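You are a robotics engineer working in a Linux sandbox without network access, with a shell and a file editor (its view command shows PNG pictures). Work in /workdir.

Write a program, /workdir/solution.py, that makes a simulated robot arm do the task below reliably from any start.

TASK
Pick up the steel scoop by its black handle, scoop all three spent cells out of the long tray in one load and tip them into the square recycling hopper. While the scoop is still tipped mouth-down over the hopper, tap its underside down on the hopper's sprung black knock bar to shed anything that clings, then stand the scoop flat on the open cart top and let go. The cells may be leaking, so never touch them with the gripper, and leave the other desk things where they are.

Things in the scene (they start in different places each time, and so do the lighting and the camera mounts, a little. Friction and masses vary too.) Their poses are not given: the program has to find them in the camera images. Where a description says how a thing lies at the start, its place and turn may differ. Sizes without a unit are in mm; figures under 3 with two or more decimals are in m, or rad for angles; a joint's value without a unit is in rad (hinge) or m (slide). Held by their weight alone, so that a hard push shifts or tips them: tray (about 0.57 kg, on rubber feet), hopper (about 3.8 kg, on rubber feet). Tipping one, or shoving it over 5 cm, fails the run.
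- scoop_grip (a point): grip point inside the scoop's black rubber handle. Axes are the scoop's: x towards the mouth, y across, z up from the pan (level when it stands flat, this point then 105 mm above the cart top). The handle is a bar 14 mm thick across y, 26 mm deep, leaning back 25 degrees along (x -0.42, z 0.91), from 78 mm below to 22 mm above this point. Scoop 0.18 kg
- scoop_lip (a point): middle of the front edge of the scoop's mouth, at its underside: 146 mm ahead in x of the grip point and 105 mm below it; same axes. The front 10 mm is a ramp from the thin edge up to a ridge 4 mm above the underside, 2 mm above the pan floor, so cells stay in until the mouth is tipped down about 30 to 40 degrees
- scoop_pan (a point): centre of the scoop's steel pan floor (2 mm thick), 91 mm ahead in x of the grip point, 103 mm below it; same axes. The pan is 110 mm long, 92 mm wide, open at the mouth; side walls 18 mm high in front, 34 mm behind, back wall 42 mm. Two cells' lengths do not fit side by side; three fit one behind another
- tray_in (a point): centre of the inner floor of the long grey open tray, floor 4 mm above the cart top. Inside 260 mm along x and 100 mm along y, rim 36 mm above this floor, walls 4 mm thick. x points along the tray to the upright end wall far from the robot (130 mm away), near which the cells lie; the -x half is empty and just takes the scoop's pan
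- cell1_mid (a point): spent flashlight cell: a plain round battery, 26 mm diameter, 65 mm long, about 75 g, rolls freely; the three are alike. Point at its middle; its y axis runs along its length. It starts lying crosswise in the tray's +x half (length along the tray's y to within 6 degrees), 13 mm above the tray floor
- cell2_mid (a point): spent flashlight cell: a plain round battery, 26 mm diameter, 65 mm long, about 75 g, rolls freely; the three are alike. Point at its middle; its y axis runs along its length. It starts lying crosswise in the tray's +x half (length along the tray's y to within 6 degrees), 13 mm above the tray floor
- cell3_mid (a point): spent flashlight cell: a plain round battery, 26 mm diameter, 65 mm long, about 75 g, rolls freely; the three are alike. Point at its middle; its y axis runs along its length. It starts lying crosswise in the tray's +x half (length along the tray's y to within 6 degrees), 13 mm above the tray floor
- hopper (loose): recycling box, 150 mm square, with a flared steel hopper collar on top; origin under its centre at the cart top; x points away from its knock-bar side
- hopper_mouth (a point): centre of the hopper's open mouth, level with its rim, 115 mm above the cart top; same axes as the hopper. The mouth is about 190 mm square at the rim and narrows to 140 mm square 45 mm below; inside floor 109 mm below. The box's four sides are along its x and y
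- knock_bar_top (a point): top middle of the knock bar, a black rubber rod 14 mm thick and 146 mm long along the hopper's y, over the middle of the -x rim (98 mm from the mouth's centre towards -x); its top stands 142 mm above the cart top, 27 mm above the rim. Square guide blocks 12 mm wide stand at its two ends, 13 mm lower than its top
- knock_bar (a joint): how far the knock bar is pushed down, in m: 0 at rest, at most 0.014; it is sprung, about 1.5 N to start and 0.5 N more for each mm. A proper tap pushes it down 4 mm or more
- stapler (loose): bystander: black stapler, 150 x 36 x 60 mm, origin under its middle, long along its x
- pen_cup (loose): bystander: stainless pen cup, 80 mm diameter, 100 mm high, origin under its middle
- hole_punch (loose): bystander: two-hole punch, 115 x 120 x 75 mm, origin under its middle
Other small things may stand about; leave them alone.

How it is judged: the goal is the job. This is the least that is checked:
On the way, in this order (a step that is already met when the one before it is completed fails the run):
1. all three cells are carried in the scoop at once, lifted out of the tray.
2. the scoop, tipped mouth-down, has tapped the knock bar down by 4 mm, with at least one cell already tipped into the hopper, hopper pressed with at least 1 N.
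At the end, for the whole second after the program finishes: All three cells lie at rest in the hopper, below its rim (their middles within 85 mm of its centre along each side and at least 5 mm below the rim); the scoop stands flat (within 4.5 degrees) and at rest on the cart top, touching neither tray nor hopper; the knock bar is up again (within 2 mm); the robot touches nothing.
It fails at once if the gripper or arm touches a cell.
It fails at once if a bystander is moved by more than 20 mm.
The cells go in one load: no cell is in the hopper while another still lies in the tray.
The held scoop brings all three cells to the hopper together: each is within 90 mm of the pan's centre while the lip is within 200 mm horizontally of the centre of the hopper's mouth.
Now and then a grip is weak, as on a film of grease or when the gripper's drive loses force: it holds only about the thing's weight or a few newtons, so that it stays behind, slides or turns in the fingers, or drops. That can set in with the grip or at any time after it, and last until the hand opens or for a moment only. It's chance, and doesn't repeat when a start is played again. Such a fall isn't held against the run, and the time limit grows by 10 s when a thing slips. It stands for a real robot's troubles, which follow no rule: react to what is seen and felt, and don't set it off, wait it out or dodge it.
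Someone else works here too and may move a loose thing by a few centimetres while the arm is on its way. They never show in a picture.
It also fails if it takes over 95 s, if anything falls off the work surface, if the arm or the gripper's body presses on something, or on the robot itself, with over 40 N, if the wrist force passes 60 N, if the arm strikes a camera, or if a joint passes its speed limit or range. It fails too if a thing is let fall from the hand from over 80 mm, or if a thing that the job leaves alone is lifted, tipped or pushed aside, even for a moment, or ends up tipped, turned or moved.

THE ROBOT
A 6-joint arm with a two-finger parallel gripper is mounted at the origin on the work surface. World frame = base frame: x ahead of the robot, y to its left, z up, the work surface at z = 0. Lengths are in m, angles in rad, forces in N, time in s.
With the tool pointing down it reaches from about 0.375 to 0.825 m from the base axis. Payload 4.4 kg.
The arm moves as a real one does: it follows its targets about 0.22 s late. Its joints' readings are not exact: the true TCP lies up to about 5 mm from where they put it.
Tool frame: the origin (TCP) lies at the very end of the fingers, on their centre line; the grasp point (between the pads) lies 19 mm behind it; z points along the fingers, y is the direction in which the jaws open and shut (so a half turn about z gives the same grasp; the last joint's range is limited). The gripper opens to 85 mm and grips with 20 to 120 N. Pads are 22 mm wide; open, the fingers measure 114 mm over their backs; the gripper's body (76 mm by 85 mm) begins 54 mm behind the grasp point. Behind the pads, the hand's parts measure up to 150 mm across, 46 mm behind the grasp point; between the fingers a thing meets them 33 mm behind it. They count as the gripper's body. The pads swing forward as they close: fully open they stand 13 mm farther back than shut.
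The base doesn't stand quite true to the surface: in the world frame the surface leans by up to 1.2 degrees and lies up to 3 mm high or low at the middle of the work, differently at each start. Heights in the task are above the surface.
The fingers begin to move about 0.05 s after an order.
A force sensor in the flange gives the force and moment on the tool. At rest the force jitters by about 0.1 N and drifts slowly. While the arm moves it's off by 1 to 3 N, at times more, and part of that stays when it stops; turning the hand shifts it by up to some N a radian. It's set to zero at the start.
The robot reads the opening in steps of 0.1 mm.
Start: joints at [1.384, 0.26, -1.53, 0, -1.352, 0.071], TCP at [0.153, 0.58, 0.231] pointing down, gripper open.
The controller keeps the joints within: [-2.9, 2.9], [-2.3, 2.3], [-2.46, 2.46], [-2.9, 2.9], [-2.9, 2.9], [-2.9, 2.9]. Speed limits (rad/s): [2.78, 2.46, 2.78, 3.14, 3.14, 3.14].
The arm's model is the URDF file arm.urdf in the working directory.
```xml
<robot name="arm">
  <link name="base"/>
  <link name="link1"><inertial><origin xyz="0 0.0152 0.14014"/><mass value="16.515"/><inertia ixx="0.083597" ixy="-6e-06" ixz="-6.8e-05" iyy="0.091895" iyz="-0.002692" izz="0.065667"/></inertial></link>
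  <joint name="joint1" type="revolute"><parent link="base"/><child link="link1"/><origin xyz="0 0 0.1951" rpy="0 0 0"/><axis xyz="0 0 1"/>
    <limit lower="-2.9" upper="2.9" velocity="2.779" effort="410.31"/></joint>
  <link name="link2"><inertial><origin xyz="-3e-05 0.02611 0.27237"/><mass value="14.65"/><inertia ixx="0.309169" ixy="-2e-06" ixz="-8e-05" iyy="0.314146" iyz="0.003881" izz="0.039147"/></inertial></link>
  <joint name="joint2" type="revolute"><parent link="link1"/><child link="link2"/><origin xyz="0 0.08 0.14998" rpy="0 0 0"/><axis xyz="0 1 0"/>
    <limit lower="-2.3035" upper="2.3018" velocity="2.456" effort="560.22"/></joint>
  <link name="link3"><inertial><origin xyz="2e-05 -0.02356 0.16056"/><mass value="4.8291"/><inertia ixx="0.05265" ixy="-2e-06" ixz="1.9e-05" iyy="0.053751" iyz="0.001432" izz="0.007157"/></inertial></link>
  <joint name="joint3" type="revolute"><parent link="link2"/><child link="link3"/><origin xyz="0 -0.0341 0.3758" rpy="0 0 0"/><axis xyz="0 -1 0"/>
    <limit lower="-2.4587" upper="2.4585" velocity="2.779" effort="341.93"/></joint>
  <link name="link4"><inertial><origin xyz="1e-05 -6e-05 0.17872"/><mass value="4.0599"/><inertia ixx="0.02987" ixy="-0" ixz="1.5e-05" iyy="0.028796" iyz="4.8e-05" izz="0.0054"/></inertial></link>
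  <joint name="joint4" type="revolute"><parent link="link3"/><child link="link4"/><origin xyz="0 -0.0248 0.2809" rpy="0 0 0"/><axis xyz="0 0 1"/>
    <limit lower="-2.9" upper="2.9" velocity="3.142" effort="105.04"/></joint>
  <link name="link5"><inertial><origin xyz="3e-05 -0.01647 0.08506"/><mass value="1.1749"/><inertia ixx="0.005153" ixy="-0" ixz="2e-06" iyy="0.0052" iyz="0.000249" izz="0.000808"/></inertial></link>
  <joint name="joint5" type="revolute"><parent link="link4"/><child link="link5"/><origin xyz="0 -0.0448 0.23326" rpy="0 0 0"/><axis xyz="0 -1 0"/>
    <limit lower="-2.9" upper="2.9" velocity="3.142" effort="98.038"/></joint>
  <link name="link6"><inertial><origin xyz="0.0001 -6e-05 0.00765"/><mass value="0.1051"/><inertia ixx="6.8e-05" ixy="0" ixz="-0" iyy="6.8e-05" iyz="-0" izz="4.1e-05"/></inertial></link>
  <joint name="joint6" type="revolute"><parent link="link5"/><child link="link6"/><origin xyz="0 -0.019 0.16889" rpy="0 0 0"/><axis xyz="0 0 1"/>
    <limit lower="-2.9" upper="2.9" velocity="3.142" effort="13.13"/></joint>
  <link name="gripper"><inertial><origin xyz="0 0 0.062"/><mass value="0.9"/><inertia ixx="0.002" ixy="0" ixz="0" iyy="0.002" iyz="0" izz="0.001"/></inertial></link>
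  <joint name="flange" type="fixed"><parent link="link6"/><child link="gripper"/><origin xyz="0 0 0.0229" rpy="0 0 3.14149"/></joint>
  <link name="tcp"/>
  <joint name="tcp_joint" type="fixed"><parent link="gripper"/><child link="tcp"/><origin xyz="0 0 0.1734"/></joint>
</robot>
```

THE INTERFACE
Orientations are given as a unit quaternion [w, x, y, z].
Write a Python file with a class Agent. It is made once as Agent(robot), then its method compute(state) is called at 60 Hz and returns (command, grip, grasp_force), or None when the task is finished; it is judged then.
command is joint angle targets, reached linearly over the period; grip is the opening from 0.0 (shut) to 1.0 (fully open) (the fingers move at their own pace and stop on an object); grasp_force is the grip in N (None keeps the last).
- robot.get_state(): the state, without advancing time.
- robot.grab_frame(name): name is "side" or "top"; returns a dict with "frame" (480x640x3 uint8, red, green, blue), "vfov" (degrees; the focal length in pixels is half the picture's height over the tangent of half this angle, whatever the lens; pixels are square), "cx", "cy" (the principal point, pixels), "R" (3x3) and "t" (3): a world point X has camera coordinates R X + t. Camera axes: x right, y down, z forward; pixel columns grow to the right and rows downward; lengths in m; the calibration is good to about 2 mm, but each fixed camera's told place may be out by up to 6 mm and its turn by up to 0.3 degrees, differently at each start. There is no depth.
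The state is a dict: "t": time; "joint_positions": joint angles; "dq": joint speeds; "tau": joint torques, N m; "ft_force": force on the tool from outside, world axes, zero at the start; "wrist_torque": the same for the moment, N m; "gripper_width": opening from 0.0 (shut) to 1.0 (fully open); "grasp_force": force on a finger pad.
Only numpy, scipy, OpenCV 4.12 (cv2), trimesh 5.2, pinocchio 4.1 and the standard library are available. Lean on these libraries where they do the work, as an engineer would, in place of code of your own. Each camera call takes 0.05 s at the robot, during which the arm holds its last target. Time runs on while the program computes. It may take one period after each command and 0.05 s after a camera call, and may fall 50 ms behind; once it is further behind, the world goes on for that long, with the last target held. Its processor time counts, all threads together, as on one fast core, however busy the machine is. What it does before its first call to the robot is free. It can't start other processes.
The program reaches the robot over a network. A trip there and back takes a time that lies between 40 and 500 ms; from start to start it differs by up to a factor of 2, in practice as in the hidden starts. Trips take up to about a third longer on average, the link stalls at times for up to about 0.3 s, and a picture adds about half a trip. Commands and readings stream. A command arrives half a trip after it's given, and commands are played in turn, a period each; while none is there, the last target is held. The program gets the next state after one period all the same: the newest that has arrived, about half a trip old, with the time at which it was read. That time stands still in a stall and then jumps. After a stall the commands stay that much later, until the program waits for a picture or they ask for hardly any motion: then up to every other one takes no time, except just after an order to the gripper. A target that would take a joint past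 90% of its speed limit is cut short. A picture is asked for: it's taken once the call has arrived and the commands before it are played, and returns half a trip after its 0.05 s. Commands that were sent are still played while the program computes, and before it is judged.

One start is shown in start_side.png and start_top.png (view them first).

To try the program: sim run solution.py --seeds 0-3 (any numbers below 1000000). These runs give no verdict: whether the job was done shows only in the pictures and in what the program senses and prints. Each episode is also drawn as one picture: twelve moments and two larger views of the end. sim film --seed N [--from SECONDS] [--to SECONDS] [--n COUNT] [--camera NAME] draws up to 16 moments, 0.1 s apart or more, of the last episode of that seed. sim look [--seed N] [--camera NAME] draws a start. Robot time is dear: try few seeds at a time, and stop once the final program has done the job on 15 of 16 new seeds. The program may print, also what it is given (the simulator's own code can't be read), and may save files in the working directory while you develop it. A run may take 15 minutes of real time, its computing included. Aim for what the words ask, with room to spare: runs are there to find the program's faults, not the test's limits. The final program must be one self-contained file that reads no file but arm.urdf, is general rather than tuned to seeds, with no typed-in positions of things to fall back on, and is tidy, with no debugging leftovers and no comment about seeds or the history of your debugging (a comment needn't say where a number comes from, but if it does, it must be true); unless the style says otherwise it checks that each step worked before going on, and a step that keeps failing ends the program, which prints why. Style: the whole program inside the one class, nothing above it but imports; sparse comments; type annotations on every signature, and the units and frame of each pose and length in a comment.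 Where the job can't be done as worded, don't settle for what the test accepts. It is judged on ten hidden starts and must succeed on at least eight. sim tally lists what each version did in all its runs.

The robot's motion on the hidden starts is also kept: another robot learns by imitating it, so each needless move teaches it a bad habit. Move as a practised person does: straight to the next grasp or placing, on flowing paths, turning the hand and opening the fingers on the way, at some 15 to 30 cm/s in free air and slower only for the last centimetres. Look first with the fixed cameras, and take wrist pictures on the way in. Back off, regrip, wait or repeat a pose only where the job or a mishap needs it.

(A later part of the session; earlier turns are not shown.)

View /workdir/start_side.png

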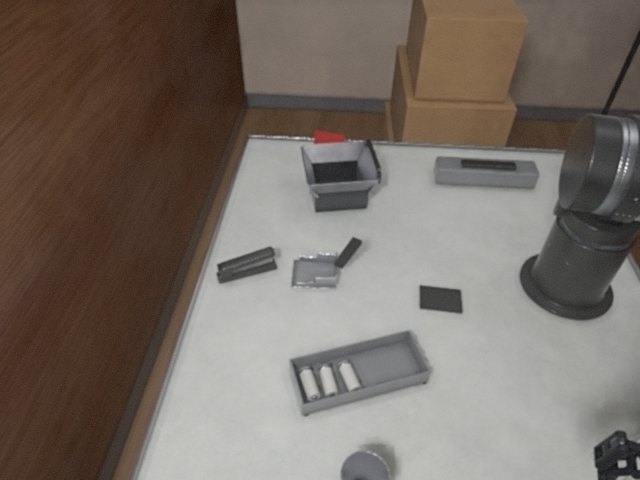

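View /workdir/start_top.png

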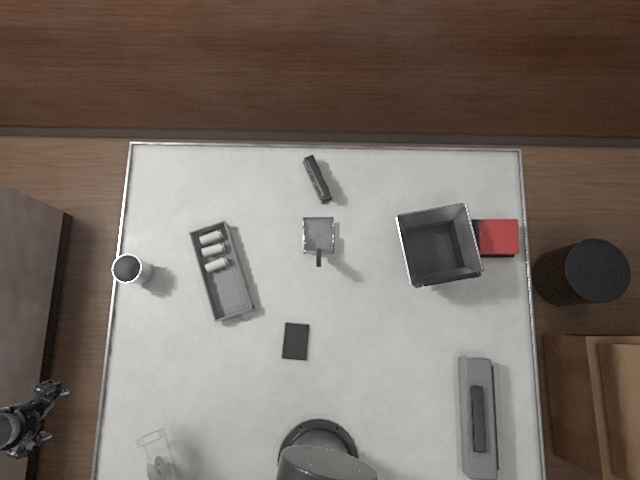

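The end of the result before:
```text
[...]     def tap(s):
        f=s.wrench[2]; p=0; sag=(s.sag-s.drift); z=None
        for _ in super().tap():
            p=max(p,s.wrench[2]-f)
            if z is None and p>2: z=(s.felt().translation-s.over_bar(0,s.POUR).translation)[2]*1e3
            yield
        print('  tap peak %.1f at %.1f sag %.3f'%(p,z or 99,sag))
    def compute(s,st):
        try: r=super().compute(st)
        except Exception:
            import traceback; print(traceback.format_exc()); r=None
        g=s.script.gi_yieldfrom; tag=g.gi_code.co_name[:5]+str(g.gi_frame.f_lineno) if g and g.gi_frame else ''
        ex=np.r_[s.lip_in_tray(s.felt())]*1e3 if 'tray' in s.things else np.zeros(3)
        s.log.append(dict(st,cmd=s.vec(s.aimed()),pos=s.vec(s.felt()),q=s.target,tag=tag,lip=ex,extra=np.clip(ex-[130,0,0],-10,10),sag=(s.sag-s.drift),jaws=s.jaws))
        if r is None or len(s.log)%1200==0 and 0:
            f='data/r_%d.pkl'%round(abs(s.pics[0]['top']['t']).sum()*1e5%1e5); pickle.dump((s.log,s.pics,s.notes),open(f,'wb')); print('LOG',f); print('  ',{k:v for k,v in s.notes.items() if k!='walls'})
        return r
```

```bash
cd /workdir && sed -n 627,714p solution.py; cat dev/cl.py dev/dump.py dev/inj_d.py dev/inj_f.py; ls data | head -100; sim tally
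```

```text
    def find(self, name: str) -> dict[str, pin.SE3]:
        """Searches the whole cart top for a thing that stands upright; gives its pose as each camera has it."""
        # In m: length, width and height of the dark rectangle that shows from above, and how far the origin lies
        # ahead of it. Then the search span (m, m, rad), the candidates to try and the least score.
        size, ahead, (dx, dy, dyaw), count, best_score = {
            "hopper": ((0.2, 0.2, 0.115), 0.0, (0.03, 0.03, 0.1), 1, 0.7),
            "tray": ((0.268, 0.108, 0.035), 0.0, (0.055, 0.018, 0.1), 3, 0.52),
            "scoop": ((0.056, 0.016, 0.095), 0.085, (0.02, 0.03, 0.27), 5, 0.7)}[name]
        masks, best, turns = self.masks(name), None, 4 if size[0] == size[1] else 2
        for x, y, yaw in self.rectangles(*size, masks["top"])[:count]:
            for turn in yaw + np.arange(turns) * 2 * np.pi / turns:
                if name == "tray" and x * np.cos(turn) + y * np.sin(turn) < 0:
                    continue
                pose, seen, score = self.cart * self.pose(x, y, yaw=turn) * self.pose(ahead), {}, 0.0
                for camera, span in (("top", [dx, dy, 0, 0, 0, dyaw]), ("side", [0.022, 0.026, 0, 0, 0, 0.03])):
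                    pose, share = self.locate(name, pose, span, {camera: masks[camera]})
                    seen[camera] = pose
                    score += (share + 0.6 * self.blackness(self.views[camera], name, pose)) / 2
                if score > best_score:
                    best, best_score = seen, score
        if best is None:
            raise self.Failure(f"no upright {name} is to be seen")
        return best

    def relocate(self, name: str) -> float:
        """Updates a thing's pose if it has been moved; gives the share of its outline that fits."""
        masks, old = self.masks(name), self.things[name]
        _, old_share = self.locate(name, old, [0.001, 0.001, 0, 0, 0, 0.005], masks)
        new, share = self.locate(name, old, [0.055, 0.055, 0, 0, 0, 0.22], masks)
        change = np.linalg.norm(pin.log6(old.actInv(new)).vector * [1, 1, 1, 0.1, 0.1, 0.1])
        if change < 0.004 or share < max(old_share + 0.08, 0.3):
            return old_share
        self.things[name] = new
        return share

    def rectangles(self, length: float, width: float, height: float, mask: np.ndarray) -> list[np.ndarray]:
        """Dark rectangles in the top picture at a height in m over the cart: (x, y, yaw), best first."""
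        view, cell, size = self.views["top"], 0.004, 320  # plan view: m per pixel, pixels
        grid = (np.stack(np.meshgrid(np.arange(size), np.arange(size)), -1) - [0, size / 2]) * cell
        pixels = self.project(view, self.cart, np.dstack([grid, np.full((size, size), height)]))
        plan = cv2.GaussianBlur(np.log(self.sample(view.grey, pixels) + 20), (0, 0), 1.0)
        free = self.sample(self.cart_mask(view) & ~mask, pixels, cv2.INTER_NEAREST)
        a, b = round(length / cell / 2), round(width / cell / 2)
        found = []
        for degrees in range(0, 90 if a == b else 180, 5):
            turn = cv2.getRotationMatrix2D((size / 2, size / 2), degrees, 1)
            turned = cv2.warpAffine(plan, turn, plan.shape, borderMode=cv2.BORDER_REPLICATE)
            dx = cv2.blur(np.clip(cv2.Sobel(turned, -1, 1, 0), -0.7, 0.7), (1, 2 * b - 1))
            dy = cv2.blur(np.clip(cv2.Sobel(turned, -1, 0, 1), -0.7, 0.7), (2 * a - 1, 1))
            sides = np.array([np.roll(dx, -a, 1), -np.roll(dx, a, 1), np.roll(dy, -b, 0), -np.roll(dy, b, 0)])
            score = sides.mean(0) + 0.5 * sides.min(0)
            for row, column in np.argwhere((score == cv2.dilate(score, np.ones((9, 9)))) & (score > 0.25)):
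                i, j = np.clip(cv2.invertAffineTransform(turn) @ [column, row, 1] + 0.5, 0, size - 1).astype(int)
                if free[j, i] and 0.3 < np.hypot(*grid[j, i]) < 0.95:
                    found.append((score[row, column], *grid[j, i], np.radians(degrees)))
        left, distinct = np.array(sorted(found, reverse=True)).reshape(-1, 4)[:, 1:], []
        while len(left):
            distinct.append(left[0])
            apart = left - left[0]
            left = left[(np.hypot(*apart.T[:2]) > 0.03) | (abs(np.sin(apart[:, 2])) > 0.6)]
        return distinct

    def blackness(self, view: SimpleNamespace, name: str, pose: pin.SE3) -> float:
        """How black the picture is, 0 to 1, where the handle or the knock bar should be."""
        ends = {"scoop": ([-0.066, 0, 0.05], [-0.098, 0, 0.12]),  # m, object frames
                "hopper": ([-0.098, -0.065, 0.136], [-0.098, 0.065, 0.136])}
        if name not in ends:
            return 0.0
        line = np.linspace(*ends[name], 12)
        shades = self.sample(view.grey, self.project(view, pose, line)) / view.white
        return float(np.clip((0.55 - shades) / 0.4, 0, 1).mean())

    def locate(self, name: str, guess: pin.SE3, span: Sequence[float], masks: dict[str, np.ndarray]) -> tuple[pin.SE3, float]:
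        """Best pose within span (m and rad along its own axes) of guess, and the share of its outline that fits."""
        span, coarse = np.array(span, float), np.repeat([0.005, 0.045], 3)
        if (span > 1.5 * coarse).any():
            guess = self.search(name, guess, span, coarse, masks)
        guess = self.search(name, guess, np.minimum(span, 1.6 * coarse), coarse / 3, masks)
        axes = np.diag(np.minimum(span, coarse))[span > 0]
        edges = self.edges(name, guess, 2.0, masks)
        x = least_squares(lambda x: np.r_[x, self.misfit(guess * self.pose(*x @ axes), edges)], np.zeros(len(axes)),
                          max_nfev=5, ftol=1e-2).x
        pose = guess * self.pose(*x @ axes)
        fits = np.concatenate([edge.weight * (abs(self.offsets(pose, edge)) < 1.2) for edge in edges])
        return pose, fits.sum() / (len(fits) + 10)

    def search(self, name: str, guess: pin.SE3, span: np.ndarray, stride: np.ndarray, masks: dict[str, np.ndarray]) -> pin.SE3:
        """The pose on a grid about guess whose outline lies on the strongest edges; span and stride in m and rad."""
from off import *
rows=[]
for sd in sys.argv[1:]:
    L,pics,N=pickle.load(open(f'data/run{sd}.pkl','rb')); A=start(pics[0])
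    k=[i for i,d in enumerate(pics) if d['tag']=='close_fingers' and d['st']['gripper_width']<.3][0]; d=pics[k]
    Rm=d['now'][:3,:3]; S=[l for l in L if l['t']<d['st']['t'] and .16<l['gripper_width']<.5]
    print(sd,N,' '.join('%.0f:%.0f'%(l['gripper_width']*85,100*((l['wrist_torque']-S[0]['wrist_torque'])@Rm)[0]) for l in S),'grip',round(d['st']['grasp_force']))
    load(A,d); T=pin.SE3(d['now']); mk=A.masks('scoop')
    print('  ',[(list(m),vec(T.actInv(r[0]))[:2],round(float(r[1]),2)) for m in ({'top':mk['top']},{'side':mk['side']},mk) for r in [A.locate('scoop',T,[.002,.009,0,0,0,0],m)]],'before',vec(T.actInv(A.things['scoop'])))
    S=A.locate('scoop',T,[.002,.009,0,0,0,0],mk)[0]; ims=[draw(A,c,'scoop',S,320) for c in A.views]; P=A.things['scoop']
    load(A,pics[k-1]); ims=[draw(A,c,'scoop',P,320) for c in A.views]+ims
    load(A,[p for p in pics if p['tag']=='enter_tray'][0]); ims+=[draw(A,c,'scoop',A.felt(),320) for c in A.views]; rows.append(np.hstack(ims))
cv2.imwrite('pics/z.png',np.vstack(rows))
import sys,pickle,numpy as np
np.set_printoptions(suppress=True,linewidth=200,precision=2,floatmode='fixed',sign=' ')
L=pickle.load(open(f'data/run{sys.argv[1]}.pkl','rb'))[0]
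for l in [l for l in L if float(sys.argv[2])<l['t']<float(sys.argv[3])][::int(sys.argv[4])]: print(l['tag'],'%.2f'%l['t'],l['lip'],l['ft_force'],l['wrist_torque'],'%.1f %.1f'%(l['grasp_force'],85*l['gripper_width']))
import sys,pickle,os; sys.path.insert(0,'/workdir')
import numpy as np, pinocchio as pin
ns={}; exec(compile(open('/workdir/solution.py').read(),'solution.py','exec'),ns)
class Rec:
    def __init__(s,r): s.r=r; s.last={}
    def grab_frame(s,n): s.last[n]=s.r.grab_frame(n); return s.last[n]
    def get_state(s): return s.r.get_state()
class Agent(ns['Agent']):
    def __init__(s,robot):
        super().__init__(Rec(robot)); s.log=[]; s.pics=[]; s.notes={}
    def vec(s,T): return np.r_[T.translation,pin.rpy.matrixToRpy(T.rotation)]
    def look(s):
        super().look(); f=sys._getframe(1)
        s.pics.append(dict(s.robot.last,st=s.state,tag=f.f_code.co_name,now=s.felt().homogeneous,held=s.held.homogeneous,holding=s.holding,shift=s.shift.copy(),things={k:v.homogeneous for k,v in s.things.items()}))
    def turn_in_hand(s):
        r=super().turn_in_hand(); print('  turn %.1f'%np.degrees(r[0]),(s.felt().actInv(r[1]).translation*1e3).round(1),'shift',(s.shift*1e3).round(1),'lean',np.degrees(pin.rpy.matrixToRpy(s.held.rotation))[1].round()); return r
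    def carry(s):
        print('  wall at',(s.lip_in_tray(s.felt())*1e3).round(1)); yield from super().carry()
    def check_load(s):
        d=s.drift; super().check_load()
        if d!=s.drift: k='sag%d%d'%(s.loaded,s.poured); s.notes[k]=max(s.notes.get(k,-1),round(float(s.sag-s.drift),3))
    def tap(s):
        f=s.wrench[2]; p=0; sag=(s.sag-s.drift); z=None
        for _ in super().tap():
            p=max(p,s.wrench[2]-f)
            if z is None and p>2: z=(s.felt().translation-s.over_bar(0,s.POUR).translation)[2]*1e3
            yield
        print('  tap peak %.1f at %.1f sag %.3f'%(p,z or 99,sag))
    def compute(s,st):
        try: r=super().compute(st)
        except Exception:
            import traceback; print(traceback.format_exc()); r=None
        g=s.script.gi_yieldfrom; tag=g.gi_code.co_name[:5]+str(g.gi_frame.f_lineno) if g and g.gi_frame else ''
        ex=np.r_[s.lip_in_tray(s.felt())]*1e3 if 'tray' in s.things else np.zeros(3)
        s.log.append(dict(st,cmd=s.vec(s.aimed()),pos=s.vec(s.felt()),q=s.target,tag=tag,lip=ex,extra=np.clip(ex-[130,0,0],-10,10),sag=(s.sag-s.drift),jaws=s.jaws))
        if r is None or len(s.log)%1200==0 and 0:
            f='data/r_%d.pkl'%round(abs(s.pics[0]['top']['t']).sum()*1e5%1e5); pickle.dump((s.log,s.pics,s.notes),open(f,'wb')); print('LOG',f); print('  ',{k:v for k,v in s.notes.items() if k!='walls'})
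        return r

Base=Agent
class Agent(Base):
    t0=None; over=False
    def compute(s,st):
        g=s.script.gi_yieldfrom
        if s.t0 is None and g and g.gi_code.co_name=='tap': s.t0=len(s.log)
        k=(len(s.log)-s.t0)/60-0.1 if s.t0 is not None else -1
        if k>0 and s.jaws>0.2: s.over=True
        if 0<k<0.4+.4 and not s.over and st['gripper_width']>.1: st=dict(st,grasp_force=78.)
        r=super().compute(st)
        if r and 0<k<0.4 and not s.over: r=(r[0],.1635,r[2])
        return r
import sys,pickle,os; sys.path.insert(0,'/workdir')
import numpy as np, pinocchio as pin
ns={}; exec(compile(open('/workdir/solution.py').read(),'solution.py','exec'),ns)
class Rec:
    def __init__(s,r): s.r=r; s.last={}
    def grab_frame(s,n): s.last[n]=s.r.grab_frame(n); return s.last[n]
    def get_state(s): return s.r.get_state()
class Agent(ns['Agent']):
    def __init__(s,robot):
        super().__init__(Rec(robot)); s.log=[]; s.pics=[]; s.notes={}
    def vec(s,T): return np.r_[T.translation,pin.rpy.matrixToRpy(T.rotation)]
    def look(s):
        super().look(); f=sys._getframe(1)
        s.pics.append(dict(s.robot.last,st=s.state,tag=f.f_code.co_name,now=s.felt().homogeneous,held=s.held.homogeneous,holding=s.holding,shift=s.shift.copy(),things={k:v.homogeneous for k,v in s.things.items()}))
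    def turn_in_hand(s):
        r=super().turn_in_hand(); print('  turn %.1f'%np.degrees(r[0]),(s.felt().actInv(r[1]).translation*1e3).round(1),'shift',(s.shift*1e3).round(1),'lean',np.degrees(pin.rpy.matrixToRpy(s.held.rotation))[1].round()); return r
    def carry(s):
        print('  wall at',(s.lip_in_tray(s.felt())*1e3).round(1)); yield from super().carry()
    def check_load(s):
        d=s.drift; super().check_load()
        if d!=s.drift: k='sag%d%d'%(s.loaded,s.poured); s.notes[k]=max(s.notes.get(k,-1),round(float(s.sag-s.drift),3))
    def tap(s):
        f=s.wrench[2]; p=0; sag=(s.sag-s.drift); z=None
        for _ in super().tap():
            p=max(p,s.wrench[2]-f)
            if z is None and p>2: z=(s.felt().translation-s.over_bar(0,s.POUR).translation)[2]*1e3
            yield
        print('  tap peak %.1f at %.1f sag %.3f'%(p,z or 99,sag))
    def compute(s,st):
        try: r=super().compute(st)
        except Exception:
            import traceback; print(traceback.format_exc()); r=None
        g=s.script.gi_yieldfrom; tag=g.gi_code.co_name[:5]+str(g.gi_frame.f_lineno) if g and g.gi_frame else ''
        ex=np.r_[s.lip_in_tray(s.felt())]*1e3 if 'tray' in s.things else np.zeros(3)
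        s.log.append(dict(st,cmd=s.vec(s.aimed()),pos=s.vec(s.felt()),q=s.target,tag=tag,lip=ex,extra=np.clip(ex-[130,0,0],-10,10),sag=(s.sag-s.drift),jaws=s.jaws))
        if r is None or len(s.log)%1200==0 and 0:
            f='data/r_%d.pkl'%round(abs(s.pics[0]['top']['t']).sum()*1e5%1e5); pickle.dump((s.log,s.pics,s.notes),open(f,'wb')); print('LOG',f); print('  ',{k:v for k,v in s.notes.items() if k!='walls'})
        return r

Base=Agent
class Agent(Base):
    t0=None; over=False
    def compute(s,st):
        g=s.script.gi_yieldfrom
        if s.t0 is None and g and g.gi_code.co_name=='put_down': s.t0=len(s.log)
        k=(len(s.log)-s.t0)/60-1.6 if s.t0 is not None else -1
        if k>0 and s.jaws>0.2: s.over=True
        if 0<k<0.3+.4 and not s.over and st['gripper_width']>.1: st=dict(st,grasp_force=78.)
        r=super().compute(st)
        if r and 0<k<0.3 and not s.over: r=(r[0],.1635,r[2])
        return r
r_556.pkl
run0.pkl
run1.pkl
run10.pkl
run11.pkl
run12.pkl
run13.pkl
run15.pkl
run2.pkl
run23.pkl
run3.pkl
run4.pkl
run5.pkl
run6.pkl
run7.pkl
run8.pkl
run9.pkl
s0.pkl
s1.pkl
s10.pkl
s11.pkl
s12.pkl
s13.pkl
s14.pkl
s15.pkl
s16.pkl
s17.pkl
s18.pkl
s19.pkl
s2.pkl
s20.pkl
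s21.pkl
s22.pkl
s23.pkl
s24.pkl
s25.pkl
s26.pkl
s27.pkl
s28.pkl
s29.pkl
s3.pkl
s30.pkl
s31.pkl
s32.pkl
s33.pkl
s34.pkl
s35.pkl
s36.pkl
s37.pkl
s38.pkl
s39.pkl
s4.pkl
s40.pkl
s41.pkl
s42.pkl
s43.pkl
s44.pkl
s45.pkl
s46.pkl
s47.pkl
s5.pkl
s6.pkl
s7.pkl
s8.pkl
s9.pkl
version 1, dev/grab.py: 12 runs, on seeds 0-11; peak wrist force 0 N, highest fall 0 mm, largest shift of a thing to be left alone 0 mm
version 2, dev/p1.py: 1 runs, on seeds 7; peak wrist force 27 N, highest fall 4 mm, largest shift of a thing to be left alone 0 mm
version 3, dev/probe.py: 4 runs, on seeds 0-3; peak wrist force 34 N, highest fall 123 mm, largest shift of a thing to be left alone 0 mm
version 4, dev/probe.py: 4 runs, on seeds 1-4; peak wrist force 14 N, highest fall 0 mm, largest shift of a thing to be left alone 0 mm
version 5, dev/probe.py: 4 runs, on seeds 2-5; peak wrist force 50 N, highest fall 0 mm, largest shift of a thing to be left alone 0 mm
version 6, dev/probe.py: 4 runs, on seeds 4-7; peak wrist force 30 N, highest fall 125 mm, largest shift of a thing to be left alone 0 mm
version 7, dev/w.py: 6 runs, on seeds 7-12; peak wrist force 23 N, highest fall 119 mm, largest shift of a thing to be left alone 0 mm
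version 8, dev/grab.py: 36 runs, on seeds 12-47; peak wrist force 0 N, highest fall 0 mm, largest shift of a thing to be left alone 0 mm
version 9, dev/inj_a.py: 1 runs, on seeds 12; peak wrist force 11 N, highest fall 105 mm, largest shift of a thing to be left alone 0 mm
version 10, dev/inj_b.py: 1 runs, on seeds 13; peak wrist force 21 N, highest fall 7 mm, largest shift of a thing to be left alone 0 mm
version 11, dev/inj_c.py: 1 runs, on seeds 15; peak wrist force 28 N, highest fall 92 mm, largest shift of a thing to be left alone 0 mm
version 12, dev/inj_e.py: 1 runs, on seeds 23; peak wrist force 9 N, highest fall 102 mm, largest shift of a thing to be left alone 0 mm
The program as it stands hasn't run.
```

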